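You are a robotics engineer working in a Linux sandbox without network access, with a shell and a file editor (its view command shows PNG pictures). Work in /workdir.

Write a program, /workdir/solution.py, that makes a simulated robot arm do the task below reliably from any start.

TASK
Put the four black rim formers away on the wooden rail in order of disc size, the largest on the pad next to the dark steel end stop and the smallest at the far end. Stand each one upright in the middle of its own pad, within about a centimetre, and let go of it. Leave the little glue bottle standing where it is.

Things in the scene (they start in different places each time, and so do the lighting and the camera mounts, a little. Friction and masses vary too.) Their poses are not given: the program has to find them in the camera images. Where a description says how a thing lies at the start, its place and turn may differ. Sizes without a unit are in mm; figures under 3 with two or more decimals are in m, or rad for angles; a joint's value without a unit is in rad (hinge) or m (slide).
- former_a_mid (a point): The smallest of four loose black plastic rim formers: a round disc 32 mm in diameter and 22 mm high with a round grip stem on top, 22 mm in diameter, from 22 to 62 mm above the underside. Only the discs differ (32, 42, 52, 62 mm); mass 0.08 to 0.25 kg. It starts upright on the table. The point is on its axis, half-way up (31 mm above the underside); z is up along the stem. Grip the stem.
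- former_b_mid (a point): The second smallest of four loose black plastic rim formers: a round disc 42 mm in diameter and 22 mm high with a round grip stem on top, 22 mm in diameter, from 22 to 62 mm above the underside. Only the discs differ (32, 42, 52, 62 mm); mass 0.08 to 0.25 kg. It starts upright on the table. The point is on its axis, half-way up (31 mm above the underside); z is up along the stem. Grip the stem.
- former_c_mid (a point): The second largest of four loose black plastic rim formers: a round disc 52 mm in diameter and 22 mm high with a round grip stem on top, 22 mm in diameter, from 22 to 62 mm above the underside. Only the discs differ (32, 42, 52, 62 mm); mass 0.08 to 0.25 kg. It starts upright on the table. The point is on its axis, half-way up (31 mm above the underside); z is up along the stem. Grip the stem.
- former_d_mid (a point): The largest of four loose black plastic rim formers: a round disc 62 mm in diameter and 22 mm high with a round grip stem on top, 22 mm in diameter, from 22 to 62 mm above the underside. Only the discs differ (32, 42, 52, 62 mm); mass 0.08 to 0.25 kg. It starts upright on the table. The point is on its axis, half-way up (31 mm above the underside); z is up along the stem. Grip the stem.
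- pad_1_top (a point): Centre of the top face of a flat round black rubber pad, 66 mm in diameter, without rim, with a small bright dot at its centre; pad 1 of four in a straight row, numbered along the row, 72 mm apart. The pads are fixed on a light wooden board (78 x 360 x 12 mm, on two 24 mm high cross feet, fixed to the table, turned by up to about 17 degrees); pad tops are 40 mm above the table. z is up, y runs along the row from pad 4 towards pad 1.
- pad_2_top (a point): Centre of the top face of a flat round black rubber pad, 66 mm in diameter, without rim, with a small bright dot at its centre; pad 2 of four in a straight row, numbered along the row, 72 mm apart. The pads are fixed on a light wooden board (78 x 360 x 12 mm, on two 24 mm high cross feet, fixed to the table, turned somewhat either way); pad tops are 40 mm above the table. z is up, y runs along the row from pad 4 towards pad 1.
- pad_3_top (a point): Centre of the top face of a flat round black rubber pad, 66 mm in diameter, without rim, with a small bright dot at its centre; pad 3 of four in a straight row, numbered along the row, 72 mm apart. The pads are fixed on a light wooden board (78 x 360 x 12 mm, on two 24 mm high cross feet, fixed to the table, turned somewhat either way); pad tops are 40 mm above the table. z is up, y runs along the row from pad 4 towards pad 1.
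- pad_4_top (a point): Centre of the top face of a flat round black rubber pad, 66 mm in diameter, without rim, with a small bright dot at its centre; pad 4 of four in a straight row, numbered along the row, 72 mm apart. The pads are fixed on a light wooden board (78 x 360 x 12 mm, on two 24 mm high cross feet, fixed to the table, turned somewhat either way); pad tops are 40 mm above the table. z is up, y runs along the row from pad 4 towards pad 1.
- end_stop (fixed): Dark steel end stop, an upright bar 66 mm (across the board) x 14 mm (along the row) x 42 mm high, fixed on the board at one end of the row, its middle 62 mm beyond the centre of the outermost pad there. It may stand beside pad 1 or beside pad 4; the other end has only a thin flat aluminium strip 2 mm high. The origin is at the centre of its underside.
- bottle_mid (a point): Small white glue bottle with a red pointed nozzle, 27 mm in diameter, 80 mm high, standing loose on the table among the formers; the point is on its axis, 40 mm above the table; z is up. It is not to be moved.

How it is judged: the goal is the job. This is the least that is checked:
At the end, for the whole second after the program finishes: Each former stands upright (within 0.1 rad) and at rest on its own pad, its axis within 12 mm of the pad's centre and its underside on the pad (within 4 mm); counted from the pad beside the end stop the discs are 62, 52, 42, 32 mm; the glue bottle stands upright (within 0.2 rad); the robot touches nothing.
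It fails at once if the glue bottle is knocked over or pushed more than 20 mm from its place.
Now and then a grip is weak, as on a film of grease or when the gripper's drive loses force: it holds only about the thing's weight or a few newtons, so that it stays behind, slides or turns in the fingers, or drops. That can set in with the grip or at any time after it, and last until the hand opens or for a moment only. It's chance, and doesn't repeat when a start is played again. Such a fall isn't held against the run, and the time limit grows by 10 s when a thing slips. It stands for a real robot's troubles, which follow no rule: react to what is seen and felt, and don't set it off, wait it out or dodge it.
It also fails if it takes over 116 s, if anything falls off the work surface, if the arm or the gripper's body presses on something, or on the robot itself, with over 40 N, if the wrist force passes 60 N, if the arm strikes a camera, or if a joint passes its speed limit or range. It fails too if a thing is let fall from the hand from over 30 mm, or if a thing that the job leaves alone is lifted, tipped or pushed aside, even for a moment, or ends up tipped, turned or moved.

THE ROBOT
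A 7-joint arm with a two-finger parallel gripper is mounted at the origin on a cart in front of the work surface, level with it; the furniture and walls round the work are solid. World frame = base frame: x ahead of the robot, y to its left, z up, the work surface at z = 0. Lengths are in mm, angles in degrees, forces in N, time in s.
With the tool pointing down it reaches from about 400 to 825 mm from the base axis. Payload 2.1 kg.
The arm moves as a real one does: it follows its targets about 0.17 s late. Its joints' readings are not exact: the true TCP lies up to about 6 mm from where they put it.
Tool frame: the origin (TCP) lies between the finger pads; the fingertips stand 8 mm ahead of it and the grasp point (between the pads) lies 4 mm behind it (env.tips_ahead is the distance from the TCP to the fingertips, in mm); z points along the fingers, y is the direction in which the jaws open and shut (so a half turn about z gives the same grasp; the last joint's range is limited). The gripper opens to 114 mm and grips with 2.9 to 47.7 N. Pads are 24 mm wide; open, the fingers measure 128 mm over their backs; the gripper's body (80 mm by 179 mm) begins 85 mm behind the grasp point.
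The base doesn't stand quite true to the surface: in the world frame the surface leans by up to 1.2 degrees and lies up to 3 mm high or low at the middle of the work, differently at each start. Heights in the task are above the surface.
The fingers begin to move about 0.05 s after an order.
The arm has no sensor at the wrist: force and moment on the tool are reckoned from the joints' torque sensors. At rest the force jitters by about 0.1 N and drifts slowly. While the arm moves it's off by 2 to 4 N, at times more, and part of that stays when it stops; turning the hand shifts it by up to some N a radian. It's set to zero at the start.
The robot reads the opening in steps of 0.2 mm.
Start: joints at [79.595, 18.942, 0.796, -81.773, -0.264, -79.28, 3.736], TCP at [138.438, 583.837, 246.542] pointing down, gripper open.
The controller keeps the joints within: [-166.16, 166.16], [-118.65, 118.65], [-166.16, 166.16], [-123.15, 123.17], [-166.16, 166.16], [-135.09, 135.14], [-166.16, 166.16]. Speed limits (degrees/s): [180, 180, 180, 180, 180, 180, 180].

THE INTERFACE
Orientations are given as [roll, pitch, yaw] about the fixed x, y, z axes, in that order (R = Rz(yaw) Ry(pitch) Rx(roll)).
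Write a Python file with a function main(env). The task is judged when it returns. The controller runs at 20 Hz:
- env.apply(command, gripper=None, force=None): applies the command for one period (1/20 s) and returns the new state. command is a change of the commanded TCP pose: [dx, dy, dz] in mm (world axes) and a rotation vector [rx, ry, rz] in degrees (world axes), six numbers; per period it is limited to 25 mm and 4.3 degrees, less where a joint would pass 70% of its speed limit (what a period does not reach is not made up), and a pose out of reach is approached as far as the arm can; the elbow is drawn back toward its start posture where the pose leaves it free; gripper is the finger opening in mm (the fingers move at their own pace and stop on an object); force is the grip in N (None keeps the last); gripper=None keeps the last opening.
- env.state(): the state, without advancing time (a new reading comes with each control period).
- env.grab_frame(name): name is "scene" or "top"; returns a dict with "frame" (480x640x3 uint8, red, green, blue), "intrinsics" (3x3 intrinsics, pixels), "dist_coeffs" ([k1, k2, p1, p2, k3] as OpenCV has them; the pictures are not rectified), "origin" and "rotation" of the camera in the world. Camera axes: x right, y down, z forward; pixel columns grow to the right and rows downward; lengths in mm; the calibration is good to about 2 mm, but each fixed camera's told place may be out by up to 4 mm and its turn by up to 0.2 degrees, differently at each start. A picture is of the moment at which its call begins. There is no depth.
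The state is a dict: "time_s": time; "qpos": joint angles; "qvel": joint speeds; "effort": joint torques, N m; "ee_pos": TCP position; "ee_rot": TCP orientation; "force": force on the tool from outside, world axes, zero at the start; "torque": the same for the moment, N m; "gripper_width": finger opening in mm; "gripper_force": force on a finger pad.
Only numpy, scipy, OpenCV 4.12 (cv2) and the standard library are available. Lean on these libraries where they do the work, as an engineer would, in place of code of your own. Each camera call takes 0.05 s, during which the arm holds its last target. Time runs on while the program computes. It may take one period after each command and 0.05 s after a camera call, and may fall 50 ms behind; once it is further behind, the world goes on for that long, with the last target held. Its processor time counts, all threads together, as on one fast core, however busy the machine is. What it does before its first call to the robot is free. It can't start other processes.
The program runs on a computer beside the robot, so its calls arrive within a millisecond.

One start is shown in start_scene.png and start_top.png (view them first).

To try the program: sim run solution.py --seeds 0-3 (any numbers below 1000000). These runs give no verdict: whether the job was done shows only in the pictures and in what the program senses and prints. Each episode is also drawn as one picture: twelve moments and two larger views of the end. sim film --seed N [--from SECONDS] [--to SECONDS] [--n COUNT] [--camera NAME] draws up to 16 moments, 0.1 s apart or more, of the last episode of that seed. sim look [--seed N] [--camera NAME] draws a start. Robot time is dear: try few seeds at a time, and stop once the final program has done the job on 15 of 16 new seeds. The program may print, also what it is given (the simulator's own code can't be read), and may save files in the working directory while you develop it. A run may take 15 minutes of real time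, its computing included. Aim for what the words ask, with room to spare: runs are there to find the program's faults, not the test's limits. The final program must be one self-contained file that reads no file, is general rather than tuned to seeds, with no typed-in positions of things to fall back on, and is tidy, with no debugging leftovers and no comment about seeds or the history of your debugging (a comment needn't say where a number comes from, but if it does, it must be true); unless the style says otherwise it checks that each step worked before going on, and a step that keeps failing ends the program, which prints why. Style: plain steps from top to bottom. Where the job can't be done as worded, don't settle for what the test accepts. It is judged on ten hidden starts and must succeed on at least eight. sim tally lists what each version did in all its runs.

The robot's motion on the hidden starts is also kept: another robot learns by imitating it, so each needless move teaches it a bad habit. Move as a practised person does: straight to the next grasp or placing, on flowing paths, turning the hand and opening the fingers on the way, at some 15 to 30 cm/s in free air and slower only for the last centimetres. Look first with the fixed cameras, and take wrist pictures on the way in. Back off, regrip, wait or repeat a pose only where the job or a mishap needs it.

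View /workdir/start_scene.png

View /workdir/start_top.png

```bash
cd /workdir; ls -la; sim --help; sim run --help; sim look --help; sim film --help; python3 -c "import cv2, scipy; print(cv2.__version__, scipy.__version__)"; nproc
```

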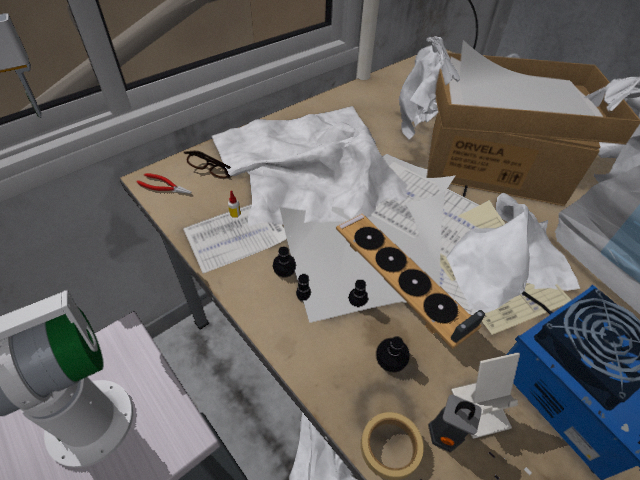

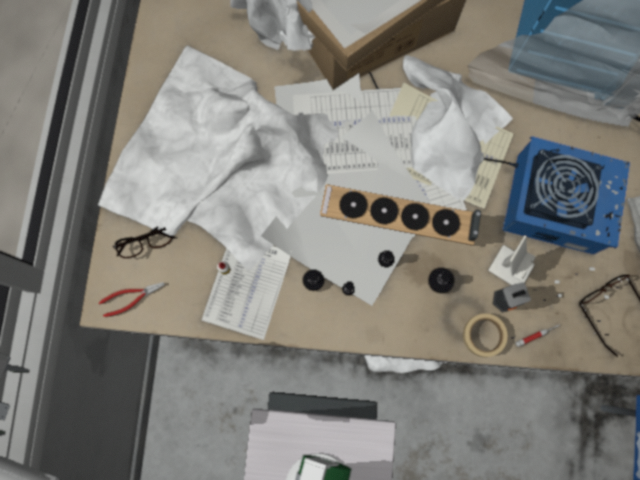

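```text
total 892
drwxr-xr-x  3 agent agent   4096 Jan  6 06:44 .
drwxr-xr-x 23 root  root    4096 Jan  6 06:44 ..
drwxr-xr-x  2 agent agent   4096 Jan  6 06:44 pics
-rw-r--r--  1 agent agent 510570 Jan  1  1970 start_scene.png
-rw-r--r--  1 agent agent 386706 Jan  1  1970 start_top.png
usage: sim [-h] {run,look,film,tally} ...

positional arguments:
  {run,look,film,tally}

options:
  -h, --help            show this help message and exit
usage: sim run [-h] [--seeds SEEDS] [--film] program

positional arguments:
  program

options:
  -h, --help     show this help message and exit
  --seeds SEEDS
  --film
usage: sim look [-h] [--seed SEED] [--camera CAMERA]

options:
  -h, --help       show this help message and exit
  --seed SEED
  --camera CAMERA
usage: sim film [-h] [--seed SEED] [--from START] [--to STOP] [--n N]
                [--camera CAMERA]

options:
  -h, --help       show this help message and exit
  --seed SEED
  --from START
  --to STOP
  --n N
  --camera CAMERA
4.12.0 1.16.1
4
```

```bash
cd /workdir; for s in 1 2; do sim look --seed $s; done; ls -la pics; sim tally
cat > grab.py <<'E'
import numpy as np, pickle, time, os
def main(env):
    s=env.state(); print(s, env.tips_ahead, [a for a in dir(env) if not a.startswith('_')])
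    d={n:[env.grab_frame(n) for _ in range(2)] for n in ("scene","top")}
    for n in d: print(n,{k:v for k,v in d[n][0].items() if k!='frame'})
    os.makedirs('data',exist_ok=True)
    i=len(os.listdir('data'))
    pickle.dump(d,open('data/%03d.pkl'%i,'wb'))
E
sim run grab.py --seeds 0; ls data
```

```text
picture: /workdir/pics/look_1.png
picture: /workdir/pics/look_2.png
total 1020
drwxr-xr-x 2 agent agent   4096 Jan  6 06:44 .
drwxr-xr-x 3 agent agent   4096 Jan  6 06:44 ..
-rw-r--r-- 1 agent agent 512292 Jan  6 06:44 look_1.png
-rw-r--r-- 1 agent agent 518969 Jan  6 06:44 look_2.png
no runs yet
seed 0: ran (1.5 s)
  peaks (forces smoothed over 0.04 s; joint_speed as a share of its limit): {'wrist_N': 0.01, 'joint_speed': 0.0}
  printed:
    {'time_s': 0.0, 'qpos': array([ 7.95669513e+01,  1.89420353e+01,  9.89421858e-01, -8.17780901e+01,
           -8.04760528e-03, -7.90866609e+01,  3.78566061e+00]), 'qvel': array([-0.22485881, -0.11371189, -0.17362111,  0.00691905,  0.13817935,
            0.32192932,  0.03160994]), 'effort': array([-3.71477908e-02, -2.42843526e+01, -9.45259084e-01,  1.24844390e+01,
           -3.79412927e-01, -2.08841709e-02,  2.67404624e-02]), 'ee_pos': array([135.67645344, 585.6858309 , 246.24192452]), 'ee_rot': array([-1.79674495e+02, -1.74732161e-01,  7.67176075e+01]), 'force': array([0., 0., 0.]), 'torque': array([-0.00172107, -0.00111325, -0.00258876]), 'gripper_force': 0.0, 'gripper_width': 113.62799999999999} 8.0 ['Unreachable', 'apply', 'grab_frame', 'state', 'tips_ahead']
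    scene {'intrinsics': array([[404.75712474,   0.        , 315.36214823],
           [  0.        , 404.75712474, 239.15401244],
           [  0.        ,   0.        ,   1.        ]]), 'dist_coeffs': array([-0.04593921,  0.        ,  0.        ,  0.        ,  0.        ]), 'origin': array([ 153.61862627, -422.47084601,  699.26957987]), 'rotation': array([-137.90590265,    1.70218159,  -40.91302819])}
    top {'intrinsics': array([[605.52031076,   0.        , 320.60156555],
           [  0.        , 605.52031076, 230.56840779],
           [  0.        ,   0.        ,   1.        ]]), 'dist_coeffs': array([-0.08640715,  0.        ,  0.        ,  0.        ,  0.        ]), 'origin': array([ 265.69199318,   35.17702581, 1360.36829136]), 'rotation': array([-168.07380271,    0.56624976,  -90.17275098])}
1 run
000.pkl
```

View /workdir/pics/look_1.png

View /workdir/pics/look_2.png

```bash
cd /workdir; sed -i '/print/d; s/^    d={/    d={/' grab.py; cat grab.py; sim run grab.py --seeds 1-11 | grep seed; ls data pics
```

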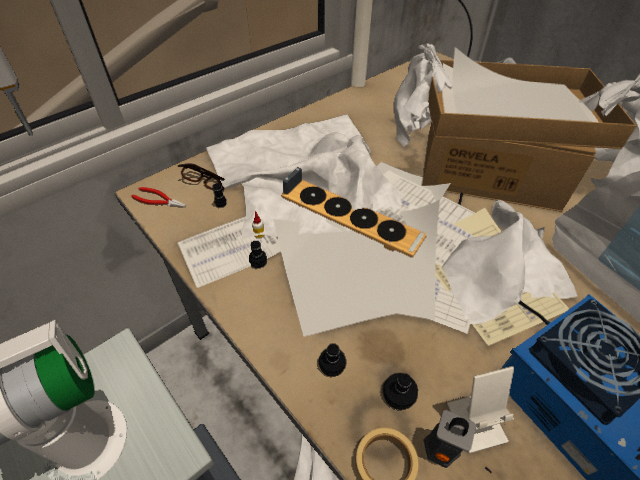

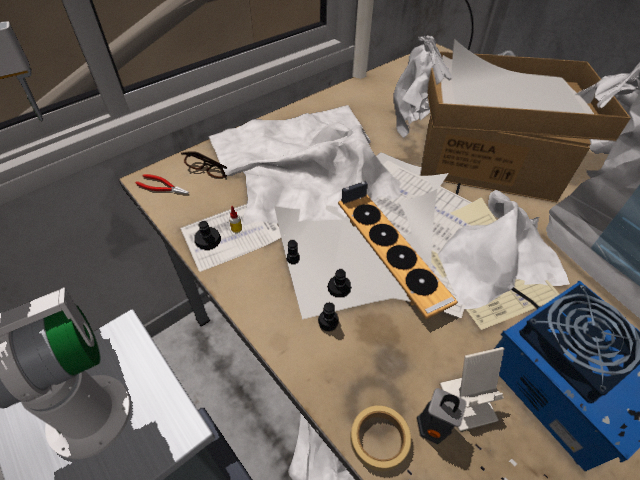

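```text
import numpy as np, pickle, time, os
def main(env):
    d={n:[env.grab_frame(n) for _ in range(2)] for n in ("scene","top")}
    os.makedirs('data',exist_ok=True)
    i=len(os.listdir('data'))
    pickle.dump(d,open('data/%03d.pkl'%i,'wb'))
seed 1: ran (1.5 s)
seed 2: ran (1.5 s)
seed 3: ran (1.5 s)
seed 4: ran (1.5 s)
seed 5: ran (1.5 s)
seed 6: ran (1.5 s)
seed 7: ran (1.5 s)
seed 8: ran (1.5 s)
seed 9: ran (1.5 s)
seed 10: ran (1.5 s)
seed 11: ran (1.5 s)
data:
000.pkl
001.pkl
002.pkl
003.pkl
004.pkl
005.pkl
006.pkl
007.pkl
008.pkl
009.pkl
010.pkl
011.pkl

pics:
look_1.png
look_2.png
```

```bash
cd /workdir; cat > view.py <<'E'
import numpy as np, pickle, cv2, sys
from scipy.spatial.transform import Rotation as Ro
def proj(f,P):
    R=Ro.from_euler('xyz',f['rotation'],degrees=True).as_matrix()
    c=(P-f['origin'])@R; x=c[...,:2]/c[...,2:]; r2=(x**2).sum(-1,keepdims=True)
    x=x*(1+f['dist_coeffs'][0]*r2); K=f['intrinsics']
    return x*[K[0,0],K[1,1]]+K[:2,2]
X,Y=np.meshgrid(np.arange(850,300,-1.4),np.arange(480,-420,-1.4),indexing='ij')
P=np.stack([X,Y,0*X+20],-1)
ims=[]
for i in range(12):
    d=pickle.load(open('data/%03d.pkl'%i,'rb'))
    f=d['top'][0]; uv=proj(f,P).astype('f4')
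    print(i,[ (d[n][0]['origin'].round(),d[n][0]['rotation'].round(1),d[n][0]['intrinsics'][0,0].round(),d[n][0]['dist_coeffs'].round(3)[:2], np.std(d[n][0]['frame'].astype(int)-d[n][1]['frame']).round(2)) for n in d])
    ims.append(cv2.remap(f['frame'],uv[...,0],uv[...,1],cv2.INTER_CUBIC)[...,::-1])
cv2.imwrite('pics/m.png',np.vstack([np.hstack(ims[i:i+3]) for i in range(0,12,3)]))
ims=[pickle.load(open('data/%03d.pkl'%i,'rb'))['scene'][0]['frame'][130:460,130:560,::-1] for i in range(12)]
cv2.imwrite('pics/m2.png',cv2.resize(np.vstack([np.hstack(ims[i:i+3]) for i in range(0,12,3)]),None,fx=1.4,fy=1.4))
E
python3 view.py
```

View /workdir/pics/m.png

View /workdir/pics/m2.png

```text
0 [(array([ 154., -422.,  699.]), array([-137.9,    1.7,  -40.9]), np.float64(405.0), array([-0.046,  0.   ]), np.float64(2.57)), (array([ 266.,   35., 1360.]), array([-168.1,    0.6,  -90.2]), np.float64(606.0), array([-0.086,  0.   ]), np.float64(1.13))]
1 [(array([ 180., -396.,  712.]), array([-138.4,    0.8,  -40.9]), np.float64(405.0), array([-0.046,  0.   ]), np.float64(2.68)), (array([ 290.,   40., 1359.]), array([-170.4,   -0.3,  -91.1]), np.float64(606.0), array([-0.086,  0.   ]), np.float64(1.13))]
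2 [(array([ 147., -426.,  704.]), array([-137.8,    0.2,  -40.4]), np.float64(405.0), array([-0.046,  0.   ]), np.float64(2.67)), (array([ 247.,   13., 1380.]), array([-168.2,    1.2,  -91.4]), np.float64(606.0), array([-0.086,  0.   ]), np.float64(1.16))]
3 [(array([ 144., -409.,  704.]), array([-136.8,   -1.7,  -37.8]), np.float64(405.0), array([-0.046,  0.   ]), np.float64(2.78)), (array([ 240.,   24., 1369.]), array([-167.9,    0.7,  -90.7]), np.float64(606.0), array([-0.086,  0.   ]), np.float64(1.13))]
4 [(array([ 174., -391.,  735.]), array([-140.4,    0.2,  -41.1]), np.float64(405.0), array([-0.046,  0.   ]), np.float64(2.68)), (array([ 285.,   42., 1358.]), array([-1.686e+02,  1.000e-01, -9.410e+01]), np.float64(606.0), array([-0.086,  0.   ]), np.float64(1.2))]
5 [(array([ 160., -400.,  696.]), array([-135.8,    1.2,  -42.5]), np.float64(405.0), array([-0.046,  0.   ]), np.float64(2.67)), (array([ 244.,   14., 1381.]), array([-167.7,    1.2,  -92. ]), np.float64(606.0), array([-0.086,  0.   ]), np.float64(1.16))]
6 [(array([ 181., -391.,  733.]), array([-139.1,    1.5,  -41.5]), np.float64(405.0), array([-0.046,  0.   ]), np.float64(2.63)), (array([ 271.,   14., 1387.]), array([-169.4,    0.3,  -88.7]), np.float64(606.0), array([-0.086,  0.   ]), np.float64(1.16))]
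7 [(array([ 133., -421.,  690.]), array([-135.2,    0.8,  -43.4]), np.float64(405.0), array([-0.046,  0.   ]), np.float64(2.65)), (array([ 257.,   27., 1350.]), array([-168.6,   -0.5,  -90.9]), np.float64(606.0), array([-0.086,  0.   ]), np.float64(1.21))]
8 [(array([ 142., -395.,  726.]), array([-137.5,   -0.6,  -42.9]), np.float64(405.0), array([-0.046,  0.   ]), np.float64(2.58)), (array([ 252.,   48., 1373.]), array([-167.8,    0.2,  -95.5]), np.float64(606.0), array([-0.086,  0.   ]), np.float64(1.17))]
9 [(array([ 161., -379.,  710.]), array([-139.6,    0.5,  -42.3]), np.float64(405.0), array([-0.046,  0.   ]), np.float64(2.61)), (array([ 258.,   42., 1380.]), array([-168.3,   -0.5,  -85.6]), np.float64(606.0), array([-0.086,  0.   ]), np.float64(1.17))]
10 [(array([ 150., -401.,  704.]), array([-137.6,   -0.2,  -41.8]), np.float64(405.0), array([-0.046,  0.   ]), np.float64(2.57)), (array([ 274.,   25., 1390.]), array([-169.3,    0.8,  -97. ]), np.float64(606.0), array([-0.086,  0.   ]), np.float64(1.13))]
11 [(array([ 135., -387.,  721.]), array([-138.3,   -1.3,  -39.8]), np.float64(405.0), array([-0.046,  0.   ]), np.float64(2.77)), (array([ 235.,   45., 1347.]), array([-166.6,   -0.5,  -89.1]), np.float64(606.0), array([-0.086,  0.   ]), np.float64(1.16))]
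```

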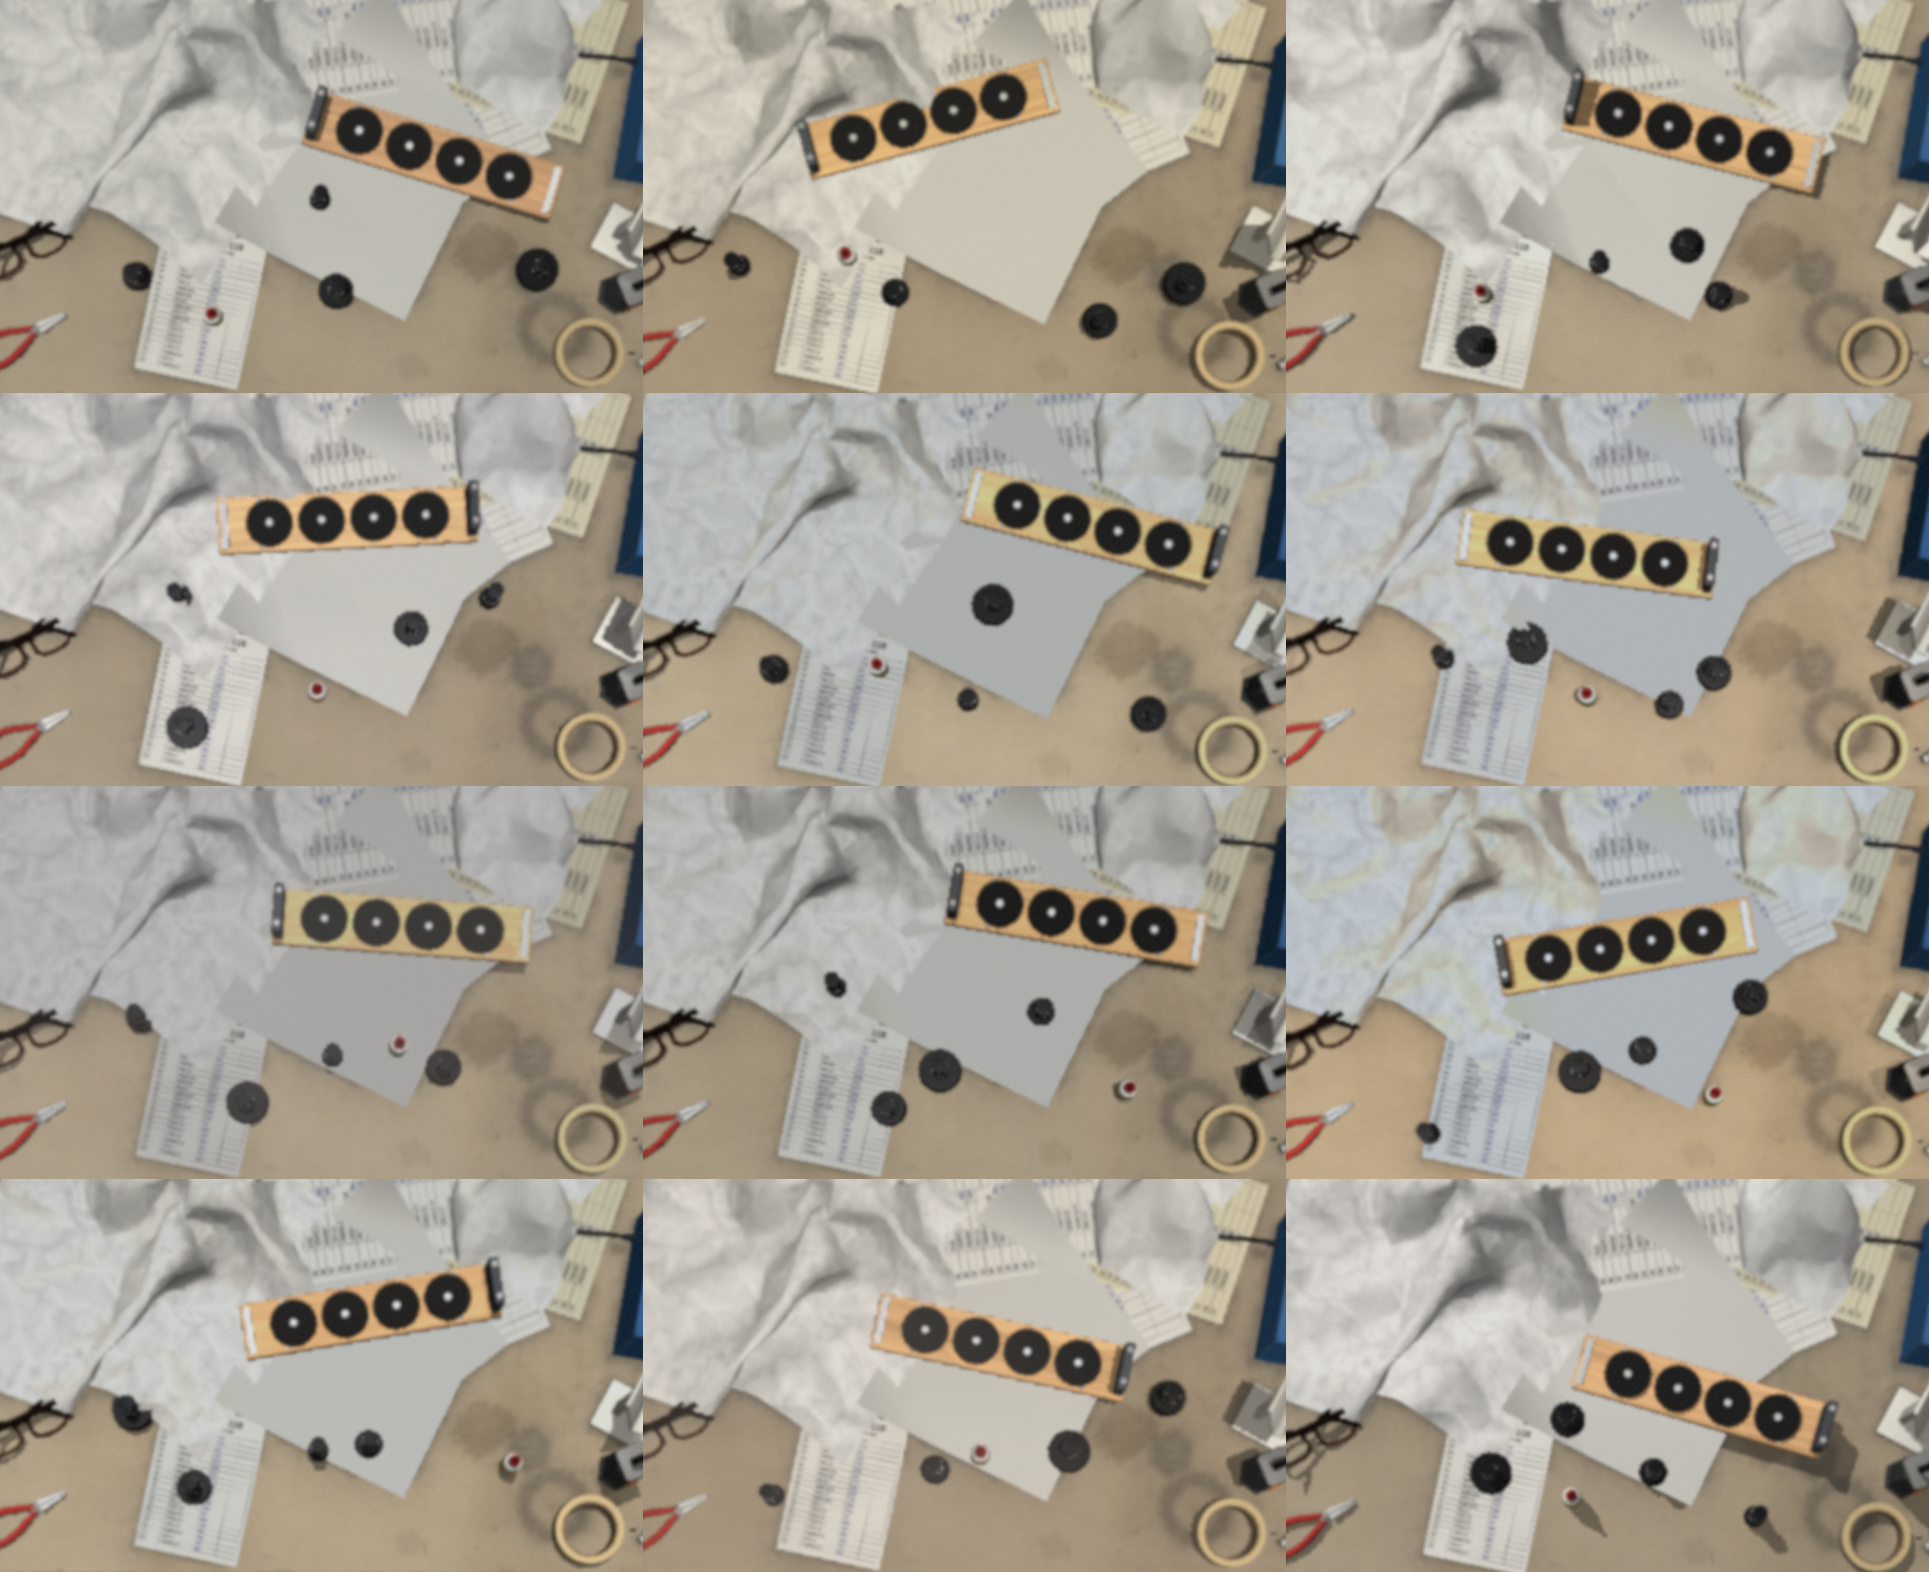

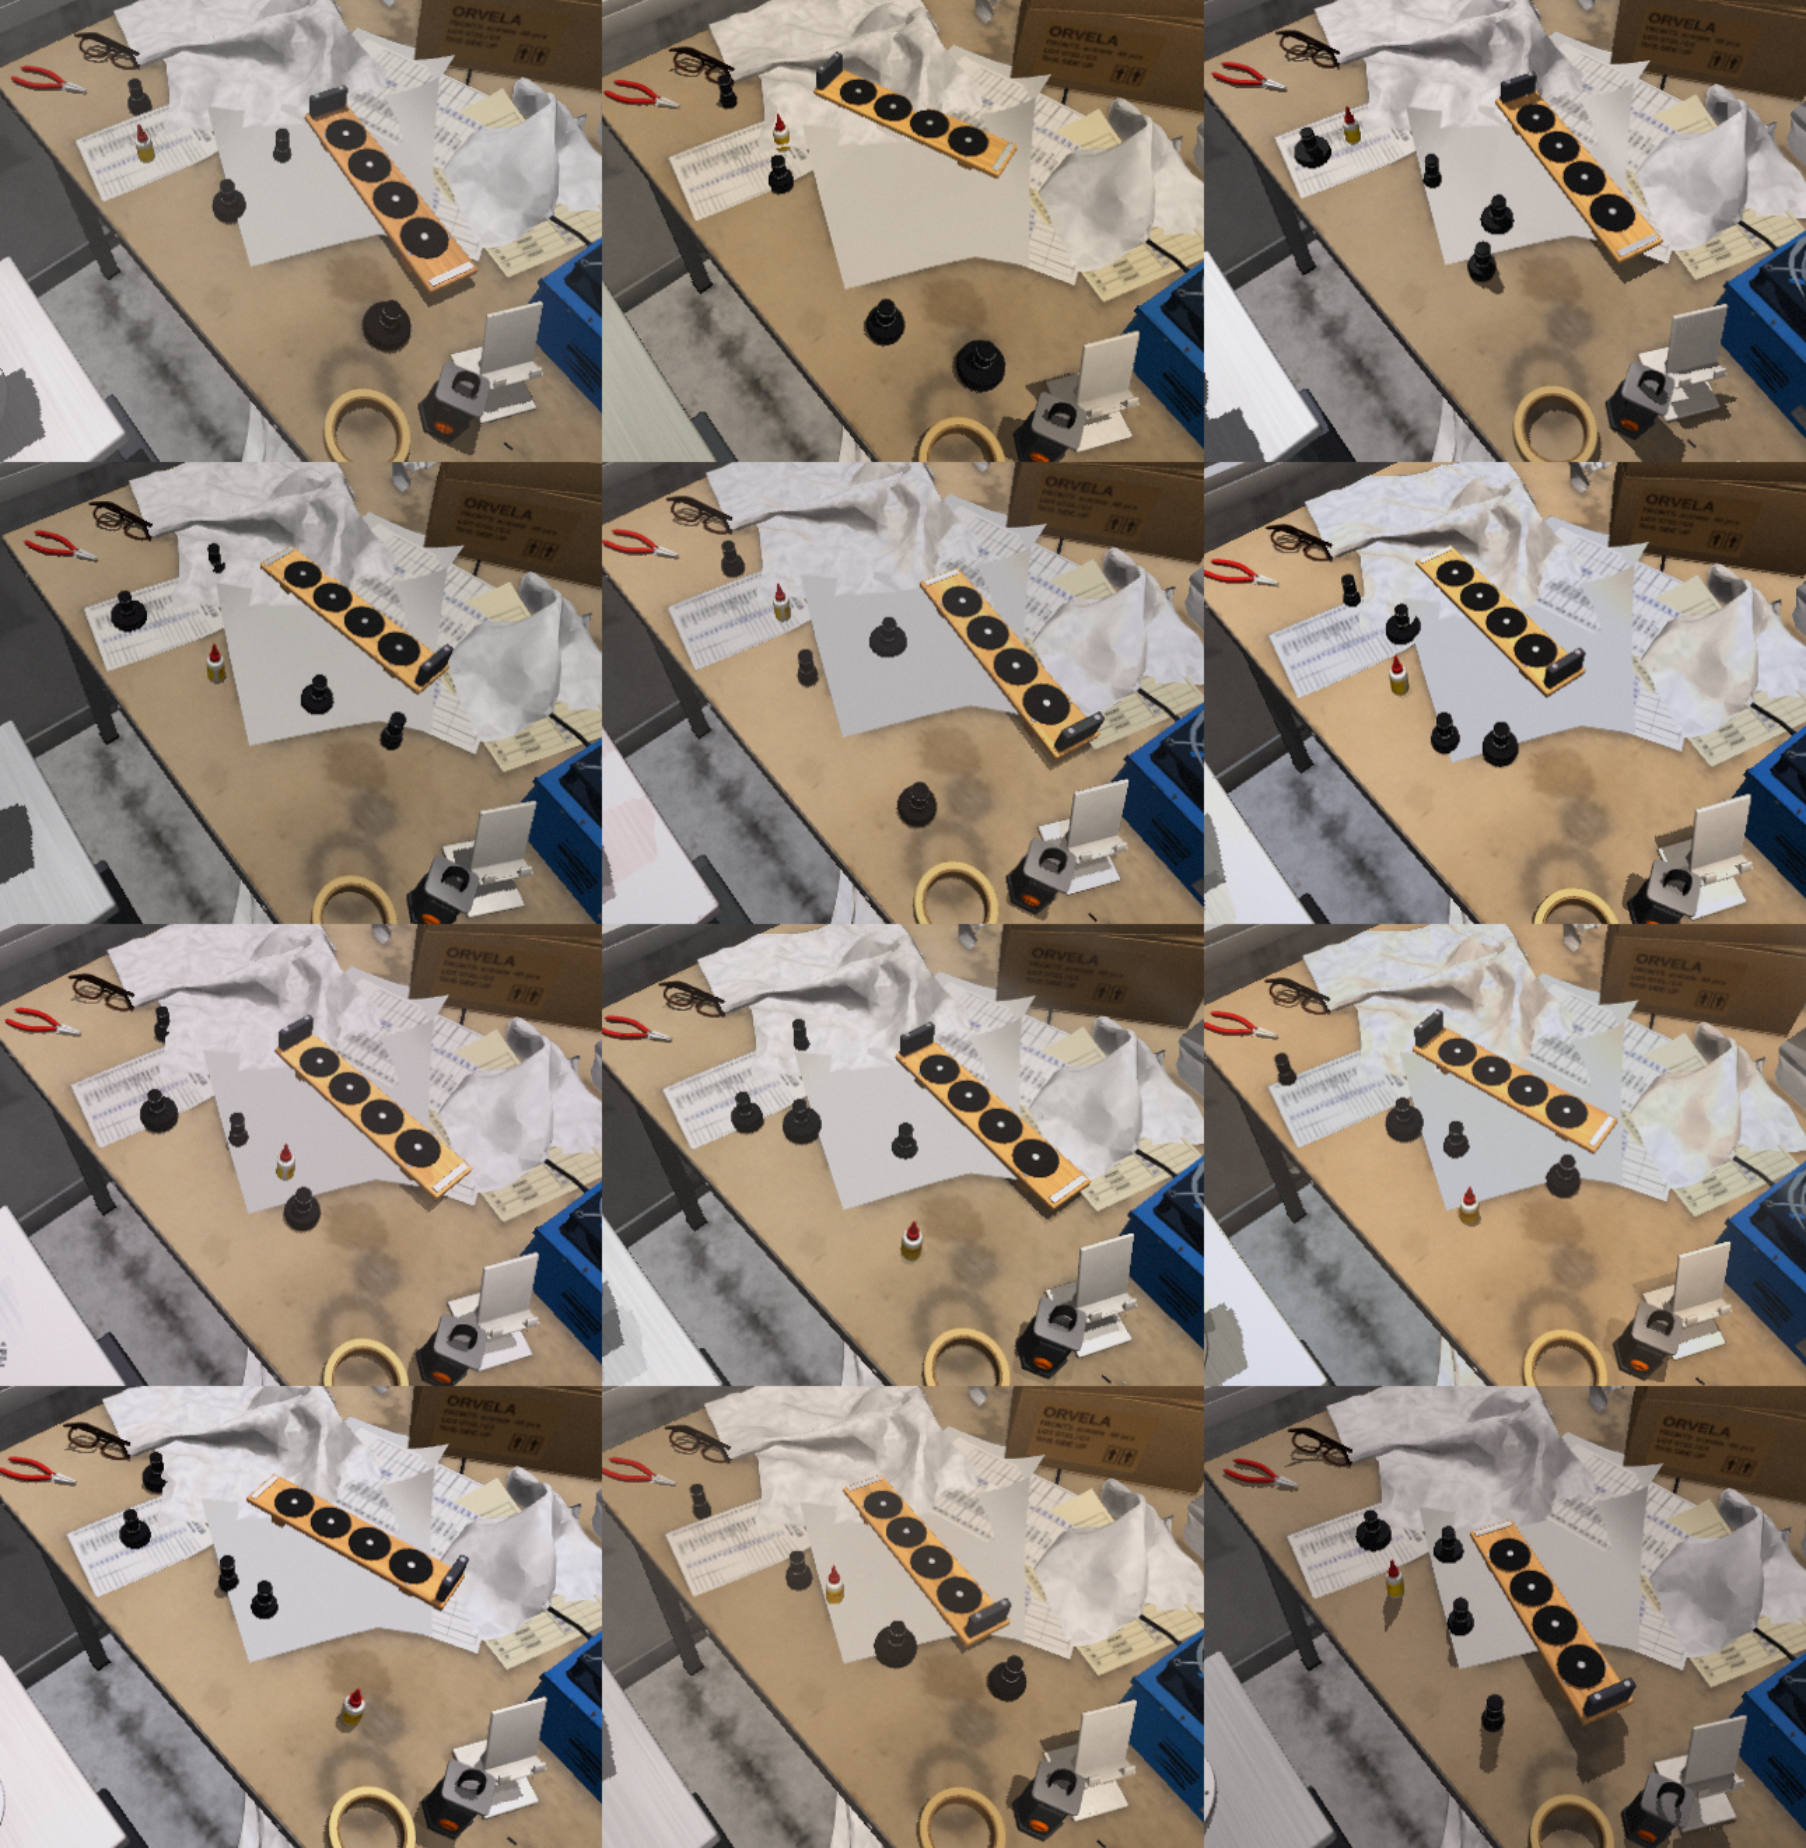

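```bash
cd /workdir; cat > v2.py <<'E'
import pickle,cv2,numpy as np
L=lambda i,n:pickle.load(open('data/%03d.pkl'%i,'rb'))[n][0]['frame'][...,::-1]
a=np.hstack([L(1,'scene')[150:420,190:430],L(5,'scene')[150:420,190:430]])
b=np.hstack([L(3,'top')[170:340,200:440],L(6,'top')[170:340,200:440]])
im=np.vstack([a,b]); im=(255*(im/255.)**.6).astype('u1')
cv2.imwrite('pics/z.png',cv2.resize(im,None,fx=4,fy=4,interpolation=cv2.INTER_NEAREST))
E
python3 v2.py
```

View /workdir/pics/z.png

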